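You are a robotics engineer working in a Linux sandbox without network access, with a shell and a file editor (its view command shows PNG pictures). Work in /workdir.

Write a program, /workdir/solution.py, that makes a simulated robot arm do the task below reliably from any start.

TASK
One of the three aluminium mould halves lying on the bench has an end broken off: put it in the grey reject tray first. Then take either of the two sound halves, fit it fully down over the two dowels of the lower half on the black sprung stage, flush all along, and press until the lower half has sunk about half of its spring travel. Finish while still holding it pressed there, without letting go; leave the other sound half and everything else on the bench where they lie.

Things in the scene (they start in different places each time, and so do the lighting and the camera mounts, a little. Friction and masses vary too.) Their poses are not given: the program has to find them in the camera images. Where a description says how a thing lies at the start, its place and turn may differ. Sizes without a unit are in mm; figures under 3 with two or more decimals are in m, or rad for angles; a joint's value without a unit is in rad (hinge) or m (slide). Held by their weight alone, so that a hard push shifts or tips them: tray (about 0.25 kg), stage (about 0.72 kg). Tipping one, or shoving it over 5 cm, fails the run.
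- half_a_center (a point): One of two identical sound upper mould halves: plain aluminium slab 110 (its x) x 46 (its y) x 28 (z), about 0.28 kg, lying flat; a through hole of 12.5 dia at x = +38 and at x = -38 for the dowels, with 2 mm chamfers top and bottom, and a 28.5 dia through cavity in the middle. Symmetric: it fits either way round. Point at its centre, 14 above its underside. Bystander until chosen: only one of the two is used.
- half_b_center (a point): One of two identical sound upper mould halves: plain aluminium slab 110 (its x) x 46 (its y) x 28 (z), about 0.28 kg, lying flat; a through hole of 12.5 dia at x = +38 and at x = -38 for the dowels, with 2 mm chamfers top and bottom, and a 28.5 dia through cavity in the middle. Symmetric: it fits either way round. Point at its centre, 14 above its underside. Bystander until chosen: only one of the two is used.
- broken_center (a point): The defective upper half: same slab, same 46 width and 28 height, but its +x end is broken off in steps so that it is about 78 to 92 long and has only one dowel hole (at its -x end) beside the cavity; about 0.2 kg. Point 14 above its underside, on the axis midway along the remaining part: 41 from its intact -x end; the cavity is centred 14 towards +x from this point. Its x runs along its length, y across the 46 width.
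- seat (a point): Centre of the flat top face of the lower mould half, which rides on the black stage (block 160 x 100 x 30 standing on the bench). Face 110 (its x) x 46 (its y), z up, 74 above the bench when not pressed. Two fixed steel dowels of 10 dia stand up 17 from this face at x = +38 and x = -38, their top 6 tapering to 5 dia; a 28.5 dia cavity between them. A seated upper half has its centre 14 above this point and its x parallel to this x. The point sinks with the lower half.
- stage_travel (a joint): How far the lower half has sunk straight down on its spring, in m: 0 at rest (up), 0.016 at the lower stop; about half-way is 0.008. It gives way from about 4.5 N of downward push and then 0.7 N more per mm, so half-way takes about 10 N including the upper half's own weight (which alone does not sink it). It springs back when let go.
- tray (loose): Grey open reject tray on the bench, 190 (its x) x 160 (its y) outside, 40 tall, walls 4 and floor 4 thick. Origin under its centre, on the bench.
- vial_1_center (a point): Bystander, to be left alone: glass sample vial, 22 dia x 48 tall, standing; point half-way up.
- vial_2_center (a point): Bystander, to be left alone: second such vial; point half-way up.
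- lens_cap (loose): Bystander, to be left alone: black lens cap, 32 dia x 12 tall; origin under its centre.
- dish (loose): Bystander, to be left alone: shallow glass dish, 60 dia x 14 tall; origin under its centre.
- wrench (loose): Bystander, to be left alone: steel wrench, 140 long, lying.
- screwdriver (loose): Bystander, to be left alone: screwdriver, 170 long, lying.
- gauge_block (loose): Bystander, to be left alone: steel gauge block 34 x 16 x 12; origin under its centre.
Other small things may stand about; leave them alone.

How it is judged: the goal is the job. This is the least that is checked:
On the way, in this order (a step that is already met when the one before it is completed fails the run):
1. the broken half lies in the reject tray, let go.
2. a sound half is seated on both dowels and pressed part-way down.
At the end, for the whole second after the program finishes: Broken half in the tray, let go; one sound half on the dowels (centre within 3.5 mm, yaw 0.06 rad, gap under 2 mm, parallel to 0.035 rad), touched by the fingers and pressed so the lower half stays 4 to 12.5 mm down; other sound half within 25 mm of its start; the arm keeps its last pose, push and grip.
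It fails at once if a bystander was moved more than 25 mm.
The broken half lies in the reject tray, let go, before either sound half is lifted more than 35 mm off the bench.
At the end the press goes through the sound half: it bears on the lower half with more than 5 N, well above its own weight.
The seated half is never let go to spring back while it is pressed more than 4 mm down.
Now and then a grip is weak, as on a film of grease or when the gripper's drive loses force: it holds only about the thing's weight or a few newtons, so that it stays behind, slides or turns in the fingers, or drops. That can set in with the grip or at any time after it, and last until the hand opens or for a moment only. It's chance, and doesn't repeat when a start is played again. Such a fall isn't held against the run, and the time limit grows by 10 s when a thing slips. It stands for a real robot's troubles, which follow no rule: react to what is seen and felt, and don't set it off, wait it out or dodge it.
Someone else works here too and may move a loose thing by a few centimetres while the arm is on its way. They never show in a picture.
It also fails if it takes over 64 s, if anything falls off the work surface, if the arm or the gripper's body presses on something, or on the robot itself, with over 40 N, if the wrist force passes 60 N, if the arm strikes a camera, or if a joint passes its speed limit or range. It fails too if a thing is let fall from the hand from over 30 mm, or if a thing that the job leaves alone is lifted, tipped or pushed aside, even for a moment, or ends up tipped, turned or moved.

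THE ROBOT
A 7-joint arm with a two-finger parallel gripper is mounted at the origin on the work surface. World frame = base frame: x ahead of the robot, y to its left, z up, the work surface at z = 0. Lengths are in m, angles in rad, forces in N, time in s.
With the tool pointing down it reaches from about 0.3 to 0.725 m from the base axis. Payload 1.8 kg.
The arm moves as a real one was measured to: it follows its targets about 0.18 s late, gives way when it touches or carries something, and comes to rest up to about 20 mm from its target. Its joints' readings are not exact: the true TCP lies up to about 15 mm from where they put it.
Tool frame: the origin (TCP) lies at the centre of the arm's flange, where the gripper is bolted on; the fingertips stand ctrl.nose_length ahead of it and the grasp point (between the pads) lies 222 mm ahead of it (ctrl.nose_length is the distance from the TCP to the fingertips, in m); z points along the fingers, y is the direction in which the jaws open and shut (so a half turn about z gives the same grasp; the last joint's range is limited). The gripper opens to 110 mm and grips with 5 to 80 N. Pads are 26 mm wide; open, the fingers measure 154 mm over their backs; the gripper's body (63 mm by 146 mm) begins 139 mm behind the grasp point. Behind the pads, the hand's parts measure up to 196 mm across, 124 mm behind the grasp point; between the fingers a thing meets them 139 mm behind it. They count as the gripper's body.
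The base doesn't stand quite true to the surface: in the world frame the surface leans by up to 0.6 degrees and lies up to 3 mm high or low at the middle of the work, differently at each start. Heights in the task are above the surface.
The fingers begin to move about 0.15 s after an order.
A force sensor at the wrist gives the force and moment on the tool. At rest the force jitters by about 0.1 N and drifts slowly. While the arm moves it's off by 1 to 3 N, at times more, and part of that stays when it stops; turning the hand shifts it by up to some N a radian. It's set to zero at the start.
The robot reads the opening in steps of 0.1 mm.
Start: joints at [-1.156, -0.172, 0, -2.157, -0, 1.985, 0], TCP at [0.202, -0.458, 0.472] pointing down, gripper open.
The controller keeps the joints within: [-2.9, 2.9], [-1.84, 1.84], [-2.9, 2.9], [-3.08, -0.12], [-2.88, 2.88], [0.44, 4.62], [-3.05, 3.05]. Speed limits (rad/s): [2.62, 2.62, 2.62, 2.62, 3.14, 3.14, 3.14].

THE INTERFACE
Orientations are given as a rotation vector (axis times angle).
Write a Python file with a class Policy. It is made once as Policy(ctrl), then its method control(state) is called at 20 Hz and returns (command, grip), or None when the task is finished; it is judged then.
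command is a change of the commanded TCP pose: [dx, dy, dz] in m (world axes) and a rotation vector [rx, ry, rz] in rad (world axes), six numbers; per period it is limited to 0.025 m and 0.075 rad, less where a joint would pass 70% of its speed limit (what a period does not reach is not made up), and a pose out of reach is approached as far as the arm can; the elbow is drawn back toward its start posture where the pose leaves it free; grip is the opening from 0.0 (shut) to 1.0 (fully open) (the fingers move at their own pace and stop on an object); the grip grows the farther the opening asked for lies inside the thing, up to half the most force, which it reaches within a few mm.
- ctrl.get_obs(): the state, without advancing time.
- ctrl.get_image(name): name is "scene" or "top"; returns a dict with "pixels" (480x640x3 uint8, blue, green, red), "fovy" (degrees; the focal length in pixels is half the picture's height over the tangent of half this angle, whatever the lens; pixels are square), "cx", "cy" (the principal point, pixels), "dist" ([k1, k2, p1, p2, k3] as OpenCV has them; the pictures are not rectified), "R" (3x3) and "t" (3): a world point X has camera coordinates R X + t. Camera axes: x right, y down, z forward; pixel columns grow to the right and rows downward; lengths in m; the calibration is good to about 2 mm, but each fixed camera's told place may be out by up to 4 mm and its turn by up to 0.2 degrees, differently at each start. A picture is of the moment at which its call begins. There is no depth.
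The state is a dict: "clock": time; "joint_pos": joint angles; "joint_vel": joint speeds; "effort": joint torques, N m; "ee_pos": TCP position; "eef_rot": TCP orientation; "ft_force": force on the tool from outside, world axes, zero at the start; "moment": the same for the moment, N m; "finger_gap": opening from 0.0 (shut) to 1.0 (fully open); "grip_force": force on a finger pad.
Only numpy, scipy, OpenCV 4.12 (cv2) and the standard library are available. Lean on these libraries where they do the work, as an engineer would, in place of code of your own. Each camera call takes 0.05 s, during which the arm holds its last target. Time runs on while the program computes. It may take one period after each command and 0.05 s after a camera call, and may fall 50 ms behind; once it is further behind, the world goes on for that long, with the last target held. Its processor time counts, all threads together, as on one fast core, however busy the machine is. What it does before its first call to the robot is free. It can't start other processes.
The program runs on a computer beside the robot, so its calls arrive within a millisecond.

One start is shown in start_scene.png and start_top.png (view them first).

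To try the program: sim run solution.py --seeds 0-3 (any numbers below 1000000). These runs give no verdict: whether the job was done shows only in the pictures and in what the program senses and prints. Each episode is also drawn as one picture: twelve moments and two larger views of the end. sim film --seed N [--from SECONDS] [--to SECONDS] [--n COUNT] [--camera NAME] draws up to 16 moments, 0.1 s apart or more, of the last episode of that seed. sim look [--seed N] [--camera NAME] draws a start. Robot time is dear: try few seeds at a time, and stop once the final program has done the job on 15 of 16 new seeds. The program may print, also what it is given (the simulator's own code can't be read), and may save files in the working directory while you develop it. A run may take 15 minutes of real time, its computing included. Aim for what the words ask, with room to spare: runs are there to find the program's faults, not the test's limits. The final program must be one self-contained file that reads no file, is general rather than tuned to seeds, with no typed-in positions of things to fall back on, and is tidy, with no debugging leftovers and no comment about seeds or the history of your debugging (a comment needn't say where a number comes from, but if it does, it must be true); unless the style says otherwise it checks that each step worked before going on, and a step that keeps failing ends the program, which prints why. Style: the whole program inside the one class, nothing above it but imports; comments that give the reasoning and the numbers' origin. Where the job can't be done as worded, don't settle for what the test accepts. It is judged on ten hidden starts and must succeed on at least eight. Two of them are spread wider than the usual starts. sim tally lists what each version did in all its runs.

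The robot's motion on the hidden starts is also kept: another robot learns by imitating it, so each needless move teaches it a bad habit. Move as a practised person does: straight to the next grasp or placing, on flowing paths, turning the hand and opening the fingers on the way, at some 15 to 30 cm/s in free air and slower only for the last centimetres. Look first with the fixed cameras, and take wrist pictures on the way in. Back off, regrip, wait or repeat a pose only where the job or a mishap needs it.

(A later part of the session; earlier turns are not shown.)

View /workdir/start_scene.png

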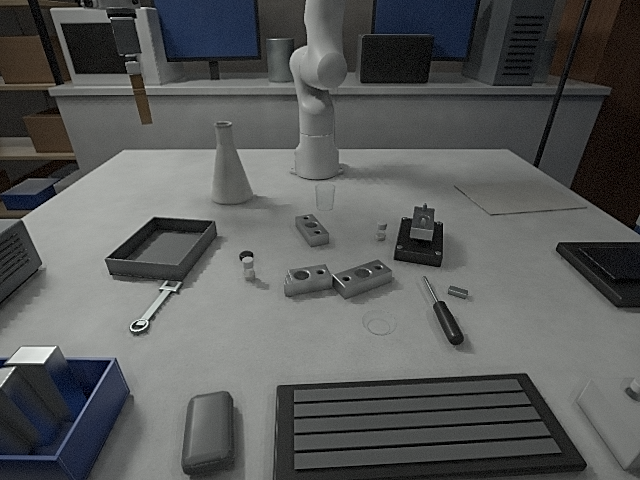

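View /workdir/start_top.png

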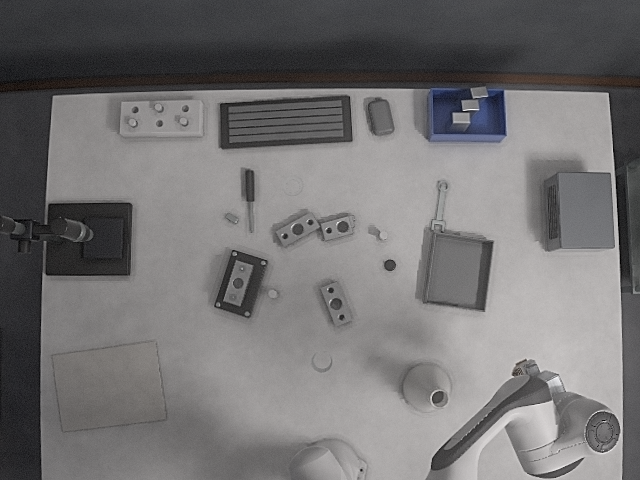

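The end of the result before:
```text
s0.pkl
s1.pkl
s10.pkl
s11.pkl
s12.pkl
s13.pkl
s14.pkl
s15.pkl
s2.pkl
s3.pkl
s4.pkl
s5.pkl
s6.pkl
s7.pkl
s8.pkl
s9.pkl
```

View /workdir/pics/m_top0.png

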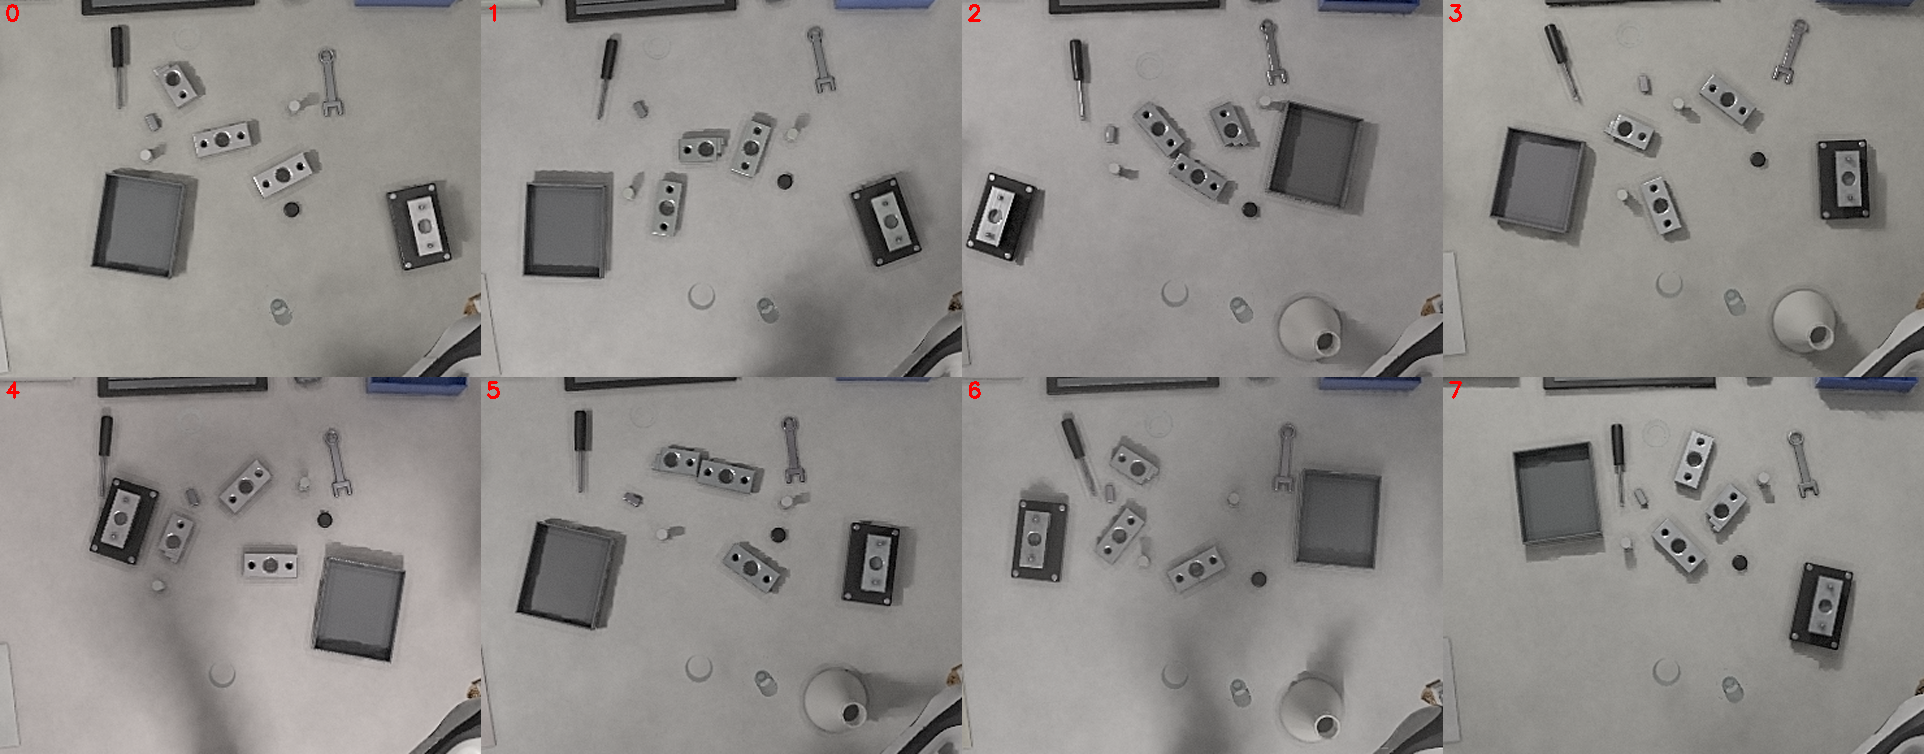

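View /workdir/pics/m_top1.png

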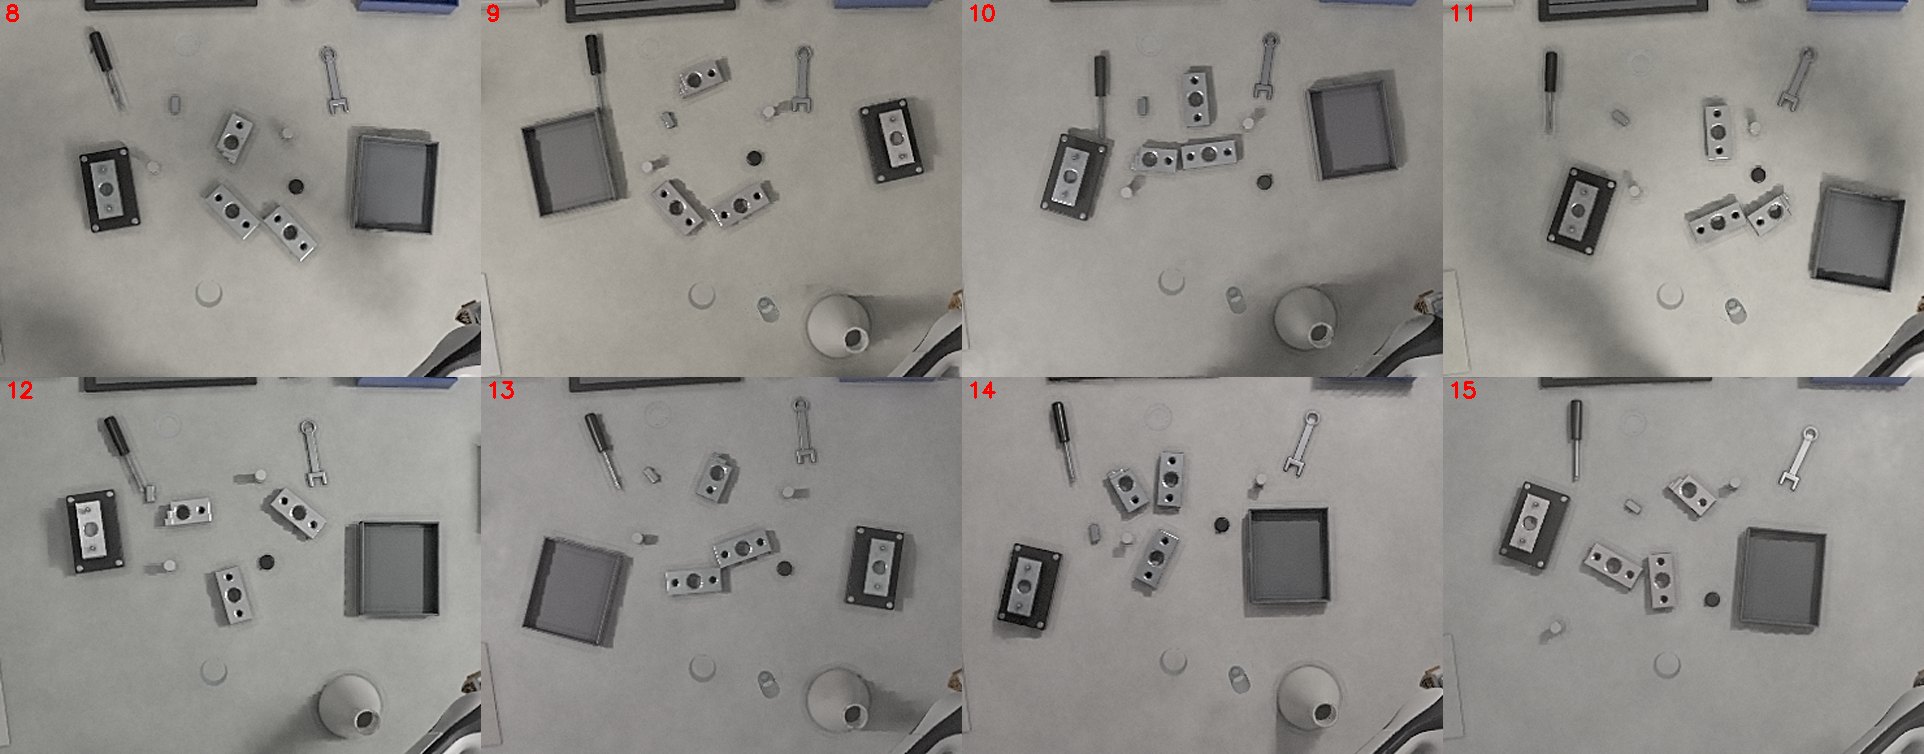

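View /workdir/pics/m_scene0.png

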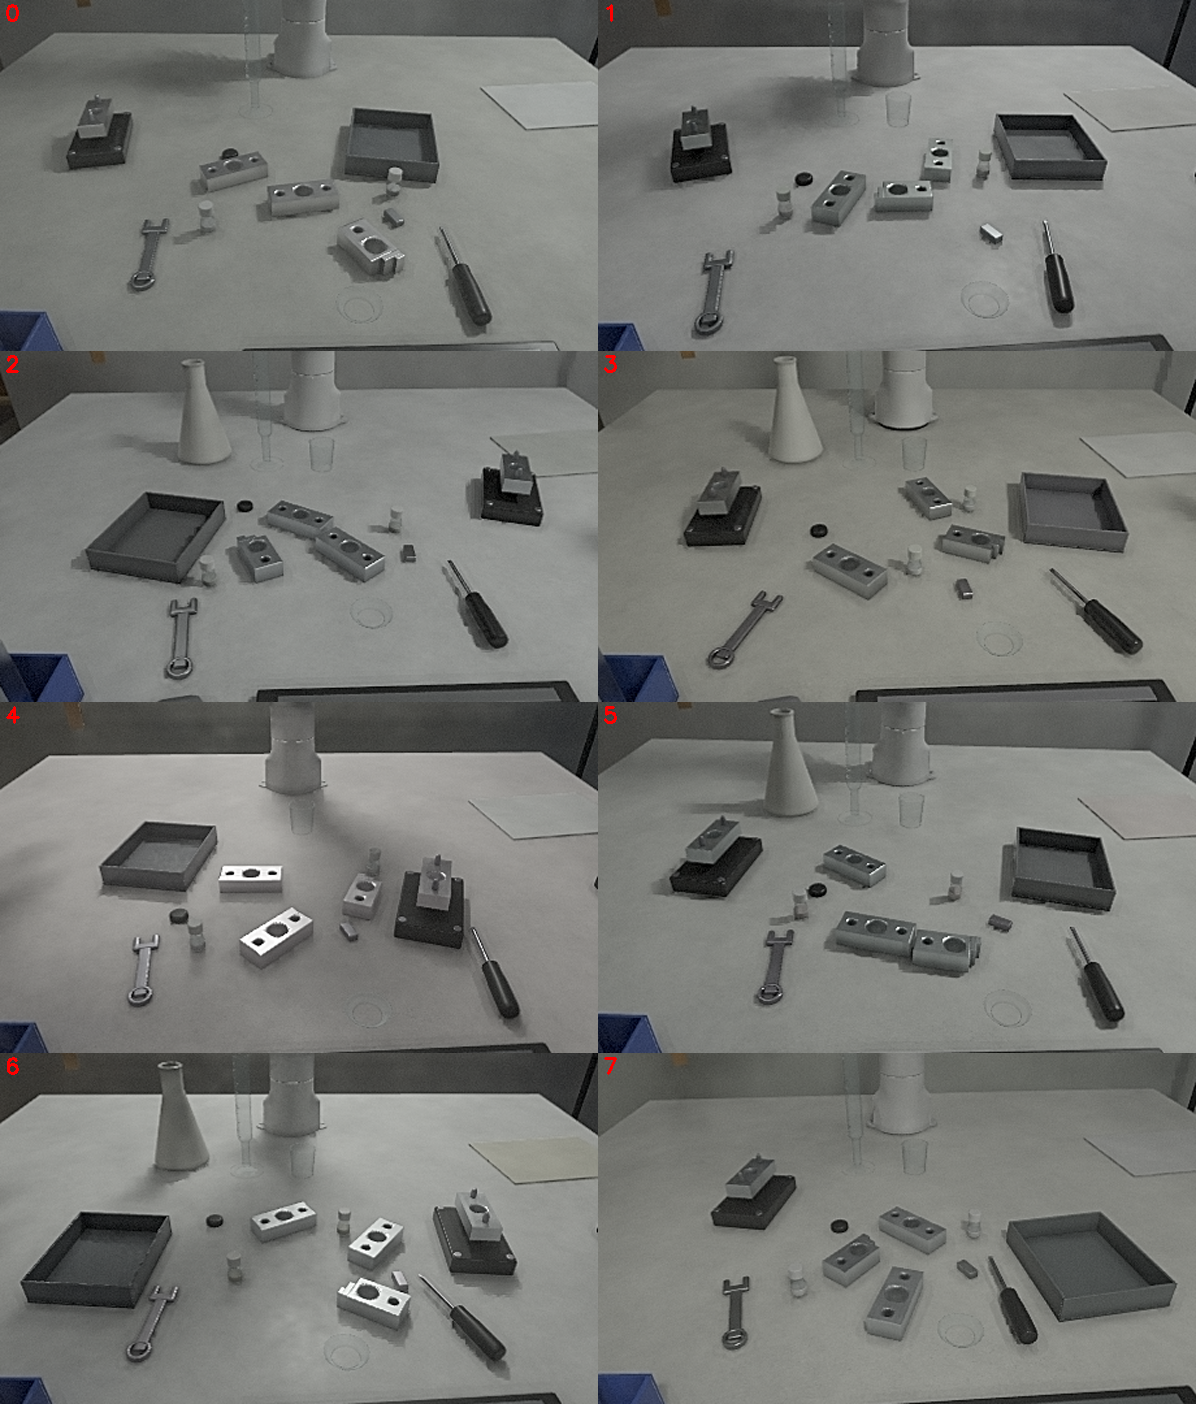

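```bash
cd /workdir; cat > util.py <<'E'
import pickle,cv2,numpy as np
def K(c):
    f=240/np.tan(np.radians(c['fovy'])/2); return np.array([[f,0,c['cx']],[0,f,c['cy']],[0,0,1]])
def proj(c,X):
    return cv2.projectPoints(np.asarray(X,float).reshape(-1,3),cv2.Rodrigues(c['R'])[0],c['t'],K(c),c['dist'])[0][:,0]
def back(c,uv,z):
    n=cv2.undistortPoints(np.array(uv,float).reshape(-1,1,2),K(c),c['dist'])[:,0]
    d=np.c_[n,np.ones(len(n))]@c['R']; C=-c['R'].T@c['t']
    return C+d*((z-C[2])/d[:,2])[:,None]
def load(s): return pickle.load(open(f'data/s{s}.pkl','rb'))
def crop(c,X,r=40,k=8,gain=1.3):
    u=proj(c,X)[0]; u0=np.round(u).astype(int)-r
    M=np.array([[k,0,-k*u0[0]+(k-1)/2],[0,k,-k*u0[1]+(k-1)/2]],float)
    im=cv2.warpAffine(c['pixels'],M,(2*r*k,2*r*k),flags=cv2.INTER_CUBIC)
    return cv2.convertScaleAbs(im,alpha=gain),M
E
python3 - <<'E'
from util import *
for s in range(0,16,3):
    d=load(s)
    for k in('top','scene'):
        c=d[k][0]; print(s,k,(-c['R'].T@c['t']).round(3),c['fovy'],c['cx'], (d[k][0]['pixels'].astype(float)-d[k][1]['pixels']).std()/1.414)
d=load(2);c=d['top'][0];sc=d['scene'][0]
print('flask',back(c,[[150+(1308-962)/1.3,130+327/1.3]],0),'cyl',back(c,[[150+(1238-962)/1.3,130+303/1.3]],0),'beaker',back(c,[[150+(1175-962)/1.3,130+292/1.3]],0))
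cv2.imwrite('pics/a.png',cv2.resize(sc['pixels'][60:260,180:400],None,fx=4,fy=4,interpolation=cv2.INTER_CUBIC))
for z in (0,.1,.2,.25,.3): print(z,(proj(sc,[[.3,-.1,z],[.28,-.25,z]])-[180,60])*4)
E
cat > exp1.py <<'E'
import numpy as np, pickle
from scipy.spatial.transform import Rotation as Ro
def down(yaw): return Ro.from_euler('z',yaw)*Ro.from_euler('x',np.pi)
class Policy:
    def __init__(s, ctrl):
        s.c=ctrl; s.g=s.run(); s.log=[]; s.ims=[]; s.grip=1.0
    def control(s, st):
        s.st=st
        r=next(s.g,None)
        if r is None: pickle.dump((s.log,s.ims),open('/workdir/data/exp1_%d.pkl'%int(abs(s.ims[0]['top']['t'][0]*1e6)),'wb')); return None
        s.log.append((st,s.p.copy(),s.R.as_rotvec()))
        return r,s.grip
    def snap(s):
        s.ims.append({'st':s.c.get_obs(),'top':s.c.get_image('top'),'scene':s.c.get_image('scene')})
    def move(s,p,R,T,hold=1.0):
        p0,R0=s.p.copy(),s.R; n=int(T*20); rv=(R*R0.inv()).as_rotvec()
        for i in range(1,n+1):
            u=i/n; u=u**3*(10-15*u+6*u*u)
            pn=p0+(np.array(p)-p0)*u; Rn=Ro.from_rotvec(rv*u)*R0
            c=np.r_[pn-s.p,(Rn*s.R.inv()).as_rotvec()]; s.p,s.R=pn,Rn
            yield c
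        for i in range(int(hold*20)): yield np.zeros(6)
        s.snap()
    def run(s):
        s.p=s.st['ee_pos'].copy(); s.R=Ro.from_rotvec(s.st['eef_rot'])
        s.snap(); L=.2413
        yield from s.move([.47,-.35,L+.15],down(0),2)
        s.grip=.45
        yield from s.move([.48,-.35,L+.12],down(0),.6)
        yield from s.move([.55,-.1,L+.08],down(0),1.6)
        s.grip=.7
        yield from s.move([.55,-.1,L+.08],down(.8),1.2)
        yield from s.move([.55,0,L+.08],down(1.57),1.2)
        yield from s.move([.65,.1,L+.08],down(-.8),3)
        yield from s.move([.48,.1,L+.08],down(0),1.5)
        s.grip=.45
        yield from s.move([.48,.35,L+.12],down(0),1.6)
        yield from s.move([.485,.35,L+.12],down(0),.5)
        yield from s.move([.485,.355,L+.12],down(0),.5)
        yield from s.move([.485,.355,L+.115],down(0),.5)
        yield from s.move([.58,.25,L+.12],down(.3),1.2)
E
sim run exp1.py --seeds 2; ls data pics
```

View /workdir/pics/a.png

```text
0 top [ 0.419 -0.034  1.639] 42.053661986596055 333.755374902724 2.385038216245597
0 scene [ 1.185 -0.005  0.483] 67.53735316199491 314.7372537322018 3.1218074080382388
3 top [ 0.411 -0.019  1.66 ] 42.053661986596055 333.755374902724 2.3161717622048967
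3 scene [ 1.199 -0.015  0.473] 67.53735316199491 314.7372537322018 3.2054917816710558
6 top [ 0.454 -0.032  1.654] 42.053661986596055 333.755374902724 2.511755411530176
6 scene [ 1.19  -0.012  0.471] 67.53735316199491 314.7372537322018 3.3835219634202884
9 top [ 0.423 -0.01   1.663] 42.053661986596055 333.755374902724 2.427504822928043
9 scene [1.197 0.005 0.449] 67.53735316199491 314.7372537322018 3.2410833446588194
12 top [0.412 0.002 1.652] 42.053661986596055 333.755374902724 2.3301123131802783
12 scene [1.189 0.004 0.484] 67.53735316199491 314.7372537322018 3.3109346706836478
15 top [ 0.406 -0.023  1.661] 42.053661986596055 333.755374902724 2.331706231925758
15 scene [ 1.187 -0.031  0.452] 67.53735316199491 314.7372537322018 3.3304706727172624
flask [[ 0.21019453 -0.25197991  0.        ]] cyl [[ 0.25832518 -0.10831635  0.        ]] beaker [[0.27925216 0.0201358  0.        ]]
0 [[453.44557446 571.30806256]
 [249.27492092 557.98566412]]
0.1 [[446.38843923 438.19015674]
 [231.21685112 427.26559428]]
0.2 [[438.51738064 289.35866071]
 [211.146952   281.51644012]]
0.25 [[434.2334964  208.19422605]
 [200.25501069 202.21008134]]
0.3 [[429.69061972 121.99672048]
 [188.72853576 118.12169225]]
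seed 2: ran (30.0 s)
  peaks (forces smoothed over 0.04 s; joint_speed as a share of its limit): {'wrist_N': 1.24, 'joint_speed': 0.49}; upsets: ['broken was moved 19 mm at 5.8 s']
seed 2 drawn, picture: /workdir/pics/film_17_2.png
1 run
data:
exp1_35978.pkl
s0.pkl
s1.pkl
s10.pkl
s11.pkl
s12.pkl
s13.pkl
s14.pkl
s15.pkl
s2.pkl
s3.pkl
s4.pkl
s5.pkl
s6.pkl
s7.pkl
s8.pkl
s9.pkl

pics:
a.png
film_17_2.png
look_1.png
m_scene0.png
m_scene1.png
m_top0.png
m_top1.png
```

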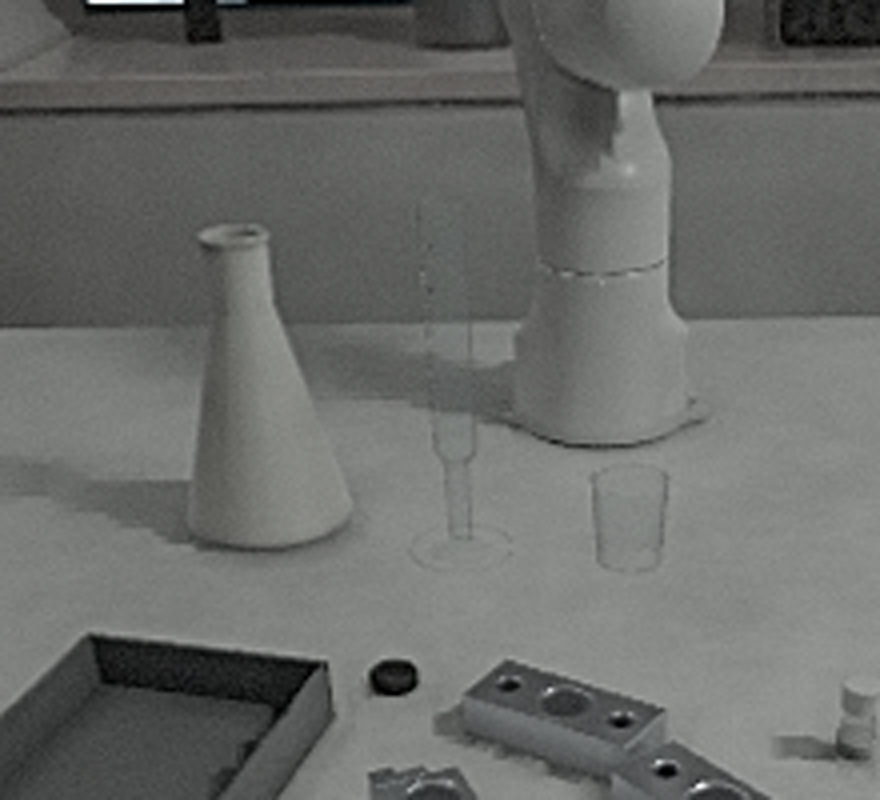

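```bash
cd /workdir; mv data/exp1_*.pkl data/exp1.pkl; cat > v1.py <<'E'
from util import *
from scipy.spatial.transform import Rotation as Ro
log,ims=pickle.load(open('data/exp1.pkl','rb'))
for cam in('scene','top'):
  out=[]
  for f in ims[:12]:
    st=f['st'];R=Ro.from_rotvec(st['eef_rot']).as_matrix(); p=st['ee_pos']
    c=f[cam]; k=4
    im,M=crop(c,p+R[:,2]*(.19 if cam=='scene' else .15),60,k,1.5)
    for sg in(-1,1):
        for x in(-.013,.013):
            u=proj(c,p+R@[x,sg*st['finger_gap']*.055,.2413])[0]; u=M@[*u,1]
            cv2.circle(im,tuple(np.round(u).astype(int)),2,(0,255,0),-1)
    out.append(im)
  cv2.imwrite(f'pics/v_{cam}.png',np.vstack([np.hstack(out[i:i+4]) for i in(0,4,8)]))
np.set_printoptions(precision=2,suppress=True,linewidth=200)
for i,(st,p,r) in enumerate(log):
    if i%6==0: print('%.2f'%st['clock'],p*1e3,(st['ee_pos']-p)*1e3,np.degrees((Ro.from_rotvec(st['eef_rot'])*Ro.from_rotvec(r).inv()).as_rotvec()),st['ft_force'],round(st['finger_gap'],3))
E
python3 v1.py
```

View /workdir/pics/v_scene.png

View /workdir/pics/v_top.png

View /workdir/pics/film_17_2.png

```text
0.00 [ 201.19 -456.69  470.89] [-0.04 -0.02  0.01] [ 0.    0.   -0.01] [0. 0. 0.] 1.0
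0.40 [ 212.04 -452.38  467.68] [-10.86  -4.29   3.22] [ 0.01  0.01 -2.68] [-0.18 -0.22  0.01] 1.0
0.70 [ 254.3  -435.61  455.17] [-38.12 -13.61  12.57] [ 0.23  0.28 -9.61] [0.46 0.22 0.72] 1.0
1.00 [ 322.99 -408.34  434.83] [-55.98 -19.75  18.93] [ -0.05   0.55 -14.47] [-0.25  0.47  1.9 ] 1.0
1.30 [ 396.01 -379.37  413.21] [-59.25 -15.05  15.39] [ -0.26   0.51 -15.03] [ 0.42 -2.13 -0.85] 1.0
1.60 [ 448.78 -358.42  397.58] [-44.49  -5.33   9.73] [  0.24   0.12 -11.14] [ 0.91  1.87 -0.77] 1.0
1.90 [ 468.99 -350.4   391.6 ] [-19.28   2.99   1.36] [ 0.78 -0.03 -5.03] [0.09 0.11 1.58] 1.0
2.20 [ 470.  -350.   391.3] [-5.24  5.78 -3.11] [ 0.92 -0.05 -1.62] [-0.09  0.4  -0.22] 1.0
2.50 [ 470.  -350.   391.3] [-4.78  4.89 -2.43] [ 0.79 -0.09 -1.27] [-0.25  0.13 -0.11] 1.0
2.80 [ 470.  -350.   391.3] [-4.77  4.79 -2.55] [ 0.69 -0.   -1.22] [-0.17  0.37 -0.03] 1.0
3.10 [ 470.05 -350.    391.15] [-4.76  4.77 -2.47] [ 0.59  0.07 -1.18] [-0.08  0.25 -0.29] 1.0
3.50 [ 476.53 -350.    371.7 ] [-10.88   4.81  16.03] [ 0.54  0.16 -1.13] [-0.17  0.03  0.82] 0.591
3.80 [ 480.  -350.   361.3] [-7.01  4.53  6.91] [ 0.68  0.02 -0.73] [0.37 0.87 1.08] 0.45
4.10 [ 480.  -350.   361.3] [-4.3   3.92 -4.89] [ 0.89  0.27 -0.64] [ 0.22 -0.25 -0.15] 0.45
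4.40 [ 480.  -350.   361.3] [-3.85  3.25 -3.79] [ 0.71  0.21 -0.67] [0.2  0.23 0.05] 0.45
4.70 [ 480.  -350.   361.3] [-3.8   3.33 -3.89] [ 0.64  0.28 -0.67] [0.17 0.12 0.65] 0.45
5.10 [ 482.08 -342.56  360.11] [-5.82 -4.04 -2.76] [ 0.56  0.34 -0.66] [ 0.56 -0.03  0.09] 0.45
5.40 [ 495.79 -293.61  352.28] [-12.75 -43.16   4.73] [0.56 0.39 0.4 ] [-0.91  0.38  0.43] 0.45
5.70 [ 519.09 -210.39  338.96] [-11.86 -72.06   5.2 ] [0.81 0.52 0.85] [ 0.94 -0.53 -0.03] 0.45
6.00 [ 540.26 -134.79  326.87] [ -6.82 -56.02   3.28] [1.16 0.51 0.95] [-0.12 -0.04 -0.53] 0.45
6.30 [ 549.5  -101.78  321.58] [ -1.46 -18.68   0.19] [1.26 0.5  0.94] [ 1.42  0.94 -0.47] 0.45
6.60 [ 550.  -100.   321.3] [ 1.48  0.52 -0.86] [1.17 0.48 0.92] [-0.43 -0.   -0.27] 0.45
6.90 [ 550.  -100.   321.3] [ 1.12 -1.73 -1.01] [1.05 0.49 0.68] [0.01 0.05 0.25] 0.45
7.20 [ 550.  -100.   321.3] [ 1.21 -1.45 -1.26] [0.89 0.53 0.71] [-0.02 -0.06  0.31] 0.45
7.50 [ 550.  -100.   321.3] [ 1.25 -1.37 -1.42] [0.74 0.56 0.7 ] [-0.16  0.22  0.18] 0.45
7.90 [ 550.  -100.   321.3] [ 1.35 -1.   -1.57] [ 0.58  0.62 -6.2 ] [-0.86 -0.18 -0.14] 0.679
8.20 [ 550.  -100.   321.3] [ 1.64  0.59 -1.56] [  0.51   0.67 -16.33] [ 0.15 -0.19  0.46] 0.7
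8.50 [ 550.  -100.   321.3] [ 1.65  0.57 -1.56] [  0.53   0.66 -13.39] [ 0.33 -0.89 -0.35] 0.7
8.80 [ 550.  -100.   321.3] [ 1.64  0.52 -1.57] [ 0.58  0.61 -3.47] [ 0.1  -0.09  0.36] 0.7
9.10 [ 550.  -100.   321.3] [ 1.64  0.57 -1.58] [ 0.59  0.6  -1.3 ] [-0.    0.29 -0.01] 0.7
9.40 [ 550.  -100.   321.3] [ 1.61  0.34 -1.63] [ 0.55  0.61 -1.14] [-0.11  0.34  0.15] 0.7
9.70 [ 550.  -100.   321.3] [ 1.6   0.39 -1.77] [ 0.45  0.64 -1.09] [-0.11  0.12  0.21] 0.7
10.10 [550.   -93.55 321.3 ] [ 1.63 -5.97 -1.86] [ 0.32  0.68 -3.8 ] [-0.26  0.04 -0.3 ] 0.7
10.40 [550.   -57.78 321.3 ] [  2.91 -31.46  -2.49] [  0.25   0.8  -13.8 ] [-1.02 -0.52 -0.17] 0.7
10.70 [550.   -15.22 321.3 ] [  5.66 -33.25  -5.3 ] [  0.49   1.13 -15.48] [ 0.81  2.76 -0.12] 0.7
11.00 [550.    -0.07 321.3 ] [ 5.62 -7.22 -5.59] [ 0.78  1.22 -6.05] [-0.32  0.95 -0.1 ] 0.7
11.30 [550.    0.  321.3] [ 5.07  1.27 -5.32] [ 0.81  1.2  -1.53] [-0.62  0.3   0.37] 0.7
11.60 [550.    0.  321.3] [ 5.06  0.41 -5.43] [ 0.73  1.21 -1.2 ] [-0.62  0.03  0.04] 0.7
11.90 [550.    0.  321.3] [ 5.07  0.67 -5.63] [ 0.59  1.22 -1.13] [-0.38 -0.    0.37] 0.7
12.30 [550.12   0.12 321.3 ] [ 4.95  0.47 -5.7 ] [ 0.43  1.23 -0.92] [-0.22  0.22  0.18] 0.7
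12.60 [552.66   2.66 321.3 ] [ 2.43 -2.23 -5.73] [0.36 1.21 2.53] [-0.44 -0.22 -0.23] 0.7
12.90 [560.35  10.35 321.3 ] [-5.05 -8.48 -5.73] [0.27 1.1  9.49] [-0.77  0.44 -0.15] 0.7
13.20 [573.52  23.52 321.3 ] [-16.58 -11.66  -3.64] [ 0.09  0.74 15.41] [ 0.03 -0.43 -0.56] 0.7
13.50 [590.69  40.69 321.3 ] [-22.9  -14.21   0.23] [-0.22 -0.15 19.66] [ 0.17 -0.13  0.09] 0.7
13.80 [609.31  59.31 321.3 ] [-23.59 -15.16  -1.52] [-0.5  -0.75 21.18] [-0.53 -0.83  0.3 ] 0.7
14.10 [626.48  76.48 321.3 ] [-22.07 -13.94  -1.81] [-0.53 -0.8  19.57] [ 1.59 -0.5   0.1 ] 0.7
14.40 [639.65  89.65 321.3 ] [-18.4  -11.01  -1.99] [-0.54 -0.77 15.26] [ 0.7  -1.04 -1.22] 0.7
14.70 [647.34  97.34 321.3 ] [-13.23  -7.04  -2.55] [-0.55 -0.72  9.45] [0.51 0.24 0.93] 0.7
15.00 [649.88  99.88 321.3 ] [-8.26 -3.58 -2.89] [-0.57 -0.71  4.08] [-0.48  0.12  0.19] 0.7
15.30 [650.  100.  321.3] [-5.82 -2.67 -2.98] [-0.58 -0.7   1.6 ] [-0.05  0.17  0.15] 0.7
15.60 [650.  100.  321.3] [-5.65 -2.63 -2.91] [-0.58 -0.7   1.3 ] [-0.31  0.05  0.24] 0.7
15.90 [650.  100.  321.3] [-5.71 -2.24 -2.91] [-0.57 -0.7   1.23] [0.2  0.53 0.27] 0.7
16.20 [649.94 100.   321.3 ] [-5.83 -1.05 -3.03] [-0.45 -0.67  1.19] [-0.09  0.15  0.39] 0.7
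16.60 [635.26 100.   321.3 ] [ 8.86 -0.95 -3.12] [-0.22 -0.64 -2.78] [-0.01 -0.37  0.31] 0.7
16.90 [586.  100.  321.3] [49.1   2.91 -7.26] [ -0.13   0.27 -11.69] [ 0.14 -0.82  3.01] 0.7
17.20 [524.47 100.   321.3 ] [63.81  3.39 -8.04] [ -0.01   0.95 -14.17] [-0.97 -0.12 -0.78] 0.7
17.50 [486.03 100.   321.3 ] [40.68  4.13 -5.05] [ 0.21  1.2  -9.1 ] [-0.12 -0.34 -1.25] 0.7
17.80 [480.  100.  321.3] [ 9.78  2.44 -3.95] [ 0.22  1.12 -2.57] [-0.93 -0.54  0.32] 0.7
18.10 [480.  100.  321.3] [ 4.28  1.44 -3.97] [ 0.24  0.99 -1.35] [ 0.16  0.43 -0.06] 0.7
18.40 [480.  100.  321.3] [ 4.32  1.43 -3.96] [ 0.24  0.96 -1.28] [0.31 0.36 0.16] 0.7
18.70 [480.  100.  321.3] [ 4.33  1.44 -3.94] [ 0.24  0.96 -1.28] [0.11 0.04 0.25] 0.7
19.10 [480.   107.44 322.49] [ 4.32 -6.02 -5.13] [ 0.24  0.96 -1.28] [0.01 0.29 0.3 ] 0.617
19.40 [480.   156.39 330.32] [  2.25 -45.3  -12.87] [ 0.24  0.95 -0.18] [-0.25 -0.83 -0.54] 0.45
19.70 [480.   239.61 343.64] [ -4.76 -70.71 -14.47] [ 0.64 -0.38  0.66] [-0.55 -0.59 -0.46] 0.45
20.00 [480.   315.21 355.73] [-10.73 -60.25  -7.84] [ 1.02 -0.75  0.84] [-1.16 -1.58  0.76] 0.45
20.30 [480.   348.22 361.02] [ -9.92 -26.1   -4.3 ] [ 1.08 -0.51  0.94] [0.08 0.69 0.24] 0.45
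20.60 [480.  350.  361.3] [-5.91 -4.4  -3.36] [ 1.14 -0.2   0.95] [ 0.18  1.   -0.05] 0.45
20.90 [480.  350.  361.3] [-3.85 -4.94 -3.53] [ 1.02 -0.19  0.79] [-0.4  -0.55  0.27] 0.45
21.20 [480.  350.  361.3] [-3.94 -4.66 -3.62] [ 0.87 -0.28  0.8 ] [-0.36  0.28 -0.06] 0.45
21.50 [480.04 350.   361.3 ] [-3.89 -4.64 -3.68] [ 0.74 -0.37  0.79] [ 0.19  0.41 -0.04] 0.45
21.90 [484.18 350.   361.3 ] [-7.63 -4.78 -3.47] [ 0.64 -0.47  0.75] [-0.02 -0.35  0.21] 0.45
22.20 [485.  350.  361.3] [-5.06 -5.21 -2.79] [ 0.58 -0.56  0.52] [-0.2   0.28  0.47] 0.45
22.50 [485.  350.  361.3] [-4.22 -4.83 -3.29] [ 0.48 -0.6   0.5 ] [-0.32 -0.11  0.01] 0.45
22.80 [485.  350.  361.3] [-4.27 -4.63 -3.28] [ 0.4  -0.66  0.51] [-0.3  -0.29  0.2 ] 0.45
23.10 [485.   350.04 361.3 ] [-4.21 -4.72 -3.33] [ 0.33 -0.71  0.5 ] [-0.04  0.21  0.24] 0.45
23.50 [485.   354.18 361.3 ] [-4.26 -8.47 -3.22] [ 0.26 -0.75  0.53] [-0.5  -0.18  0.81] 0.45
23.80 [485.  355.  361.3] [-4.53 -5.44 -3.01] [ 0.25 -0.79  0.85] [0.04 0.01 0.83] 0.45
24.10 [485.  355.  361.3] [-4.08 -4.97 -3.36] [ 0.19 -0.8   0.86] [ 0.1  -0.08  0.4 ] 0.45
24.40 [485.  355.  361.3] [-3.94 -5.07 -3.29] [ 0.14 -0.84  0.83] [-0.   -0.09  0.37] 0.45
24.70 [485.   355.   361.26] [-4.   -5.   -3.28] [ 0.09 -0.87  0.85] [0.29 0.02 0.26] 0.45
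25.10 [485.   355.   357.12] [-3.93 -5.04  0.6 ] [ 0.04 -0.88  0.83] [ 0.27 -0.09  0.57] 0.45
25.40 [485.  355.  356.3] [-3.81 -4.97 -2.18] [-0.19 -0.61  0.84] [-0.04  0.35 -0.07] 0.45
25.70 [485.  355.  356.3] [-3.8  -4.93 -3.1 ] [-0.26 -0.56  0.84] [-0.54  0.19  0.42] 0.45
26.00 [485.  355.  356.3] [-3.79 -4.96 -3.08] [-0.29 -0.58  0.83] [-0.08  0.1   0.27] 0.45
26.30 [485.06 354.93 356.3 ] [-3.86 -4.88 -3.14] [-0.32 -0.6   0.82] [-0.17 -0.    0.47] 0.45
26.70 [499.46 339.02 357.06] [-17.58  10.16  -3.84] [-0.33 -0.64 -1.89] [-0.63  0.46 -0.45] 0.45
27.00 [539.89 294.33 359.19] [-40.88  35.65  -4.13] [-0.38 -1.09 -6.22] [-2.5   2.07 -1.18] 0.45
27.30 [573.87 256.77 360.98] [-30.85  22.04  -3.62] [-0.51 -1.28 -5.33] [ 0.81 -0.06 -0.46] 0.45
27.60 [580.  250.  361.3] [-8.17 -2.56 -3.29] [-0.62 -1.19 -1.75] [-0.01 -1.52 -0.28] 0.45
27.90 [580.  250.  361.3] [-4.78 -3.35 -3.62] [-0.66 -1.13 -0.93] [-0.12  0.17  0.1 ] 0.45
28.20 [580.  250.  361.3] [-4.85 -3.09 -3.5 ] [-0.66 -1.12 -0.88] [-0.12  0.22  0.22] 0.45
28.50 [580.  250.  361.3] [-5.   -2.69 -3.48] [-0.64 -1.12 -0.84] [-0.01  0.32  0.32] 0.45
```

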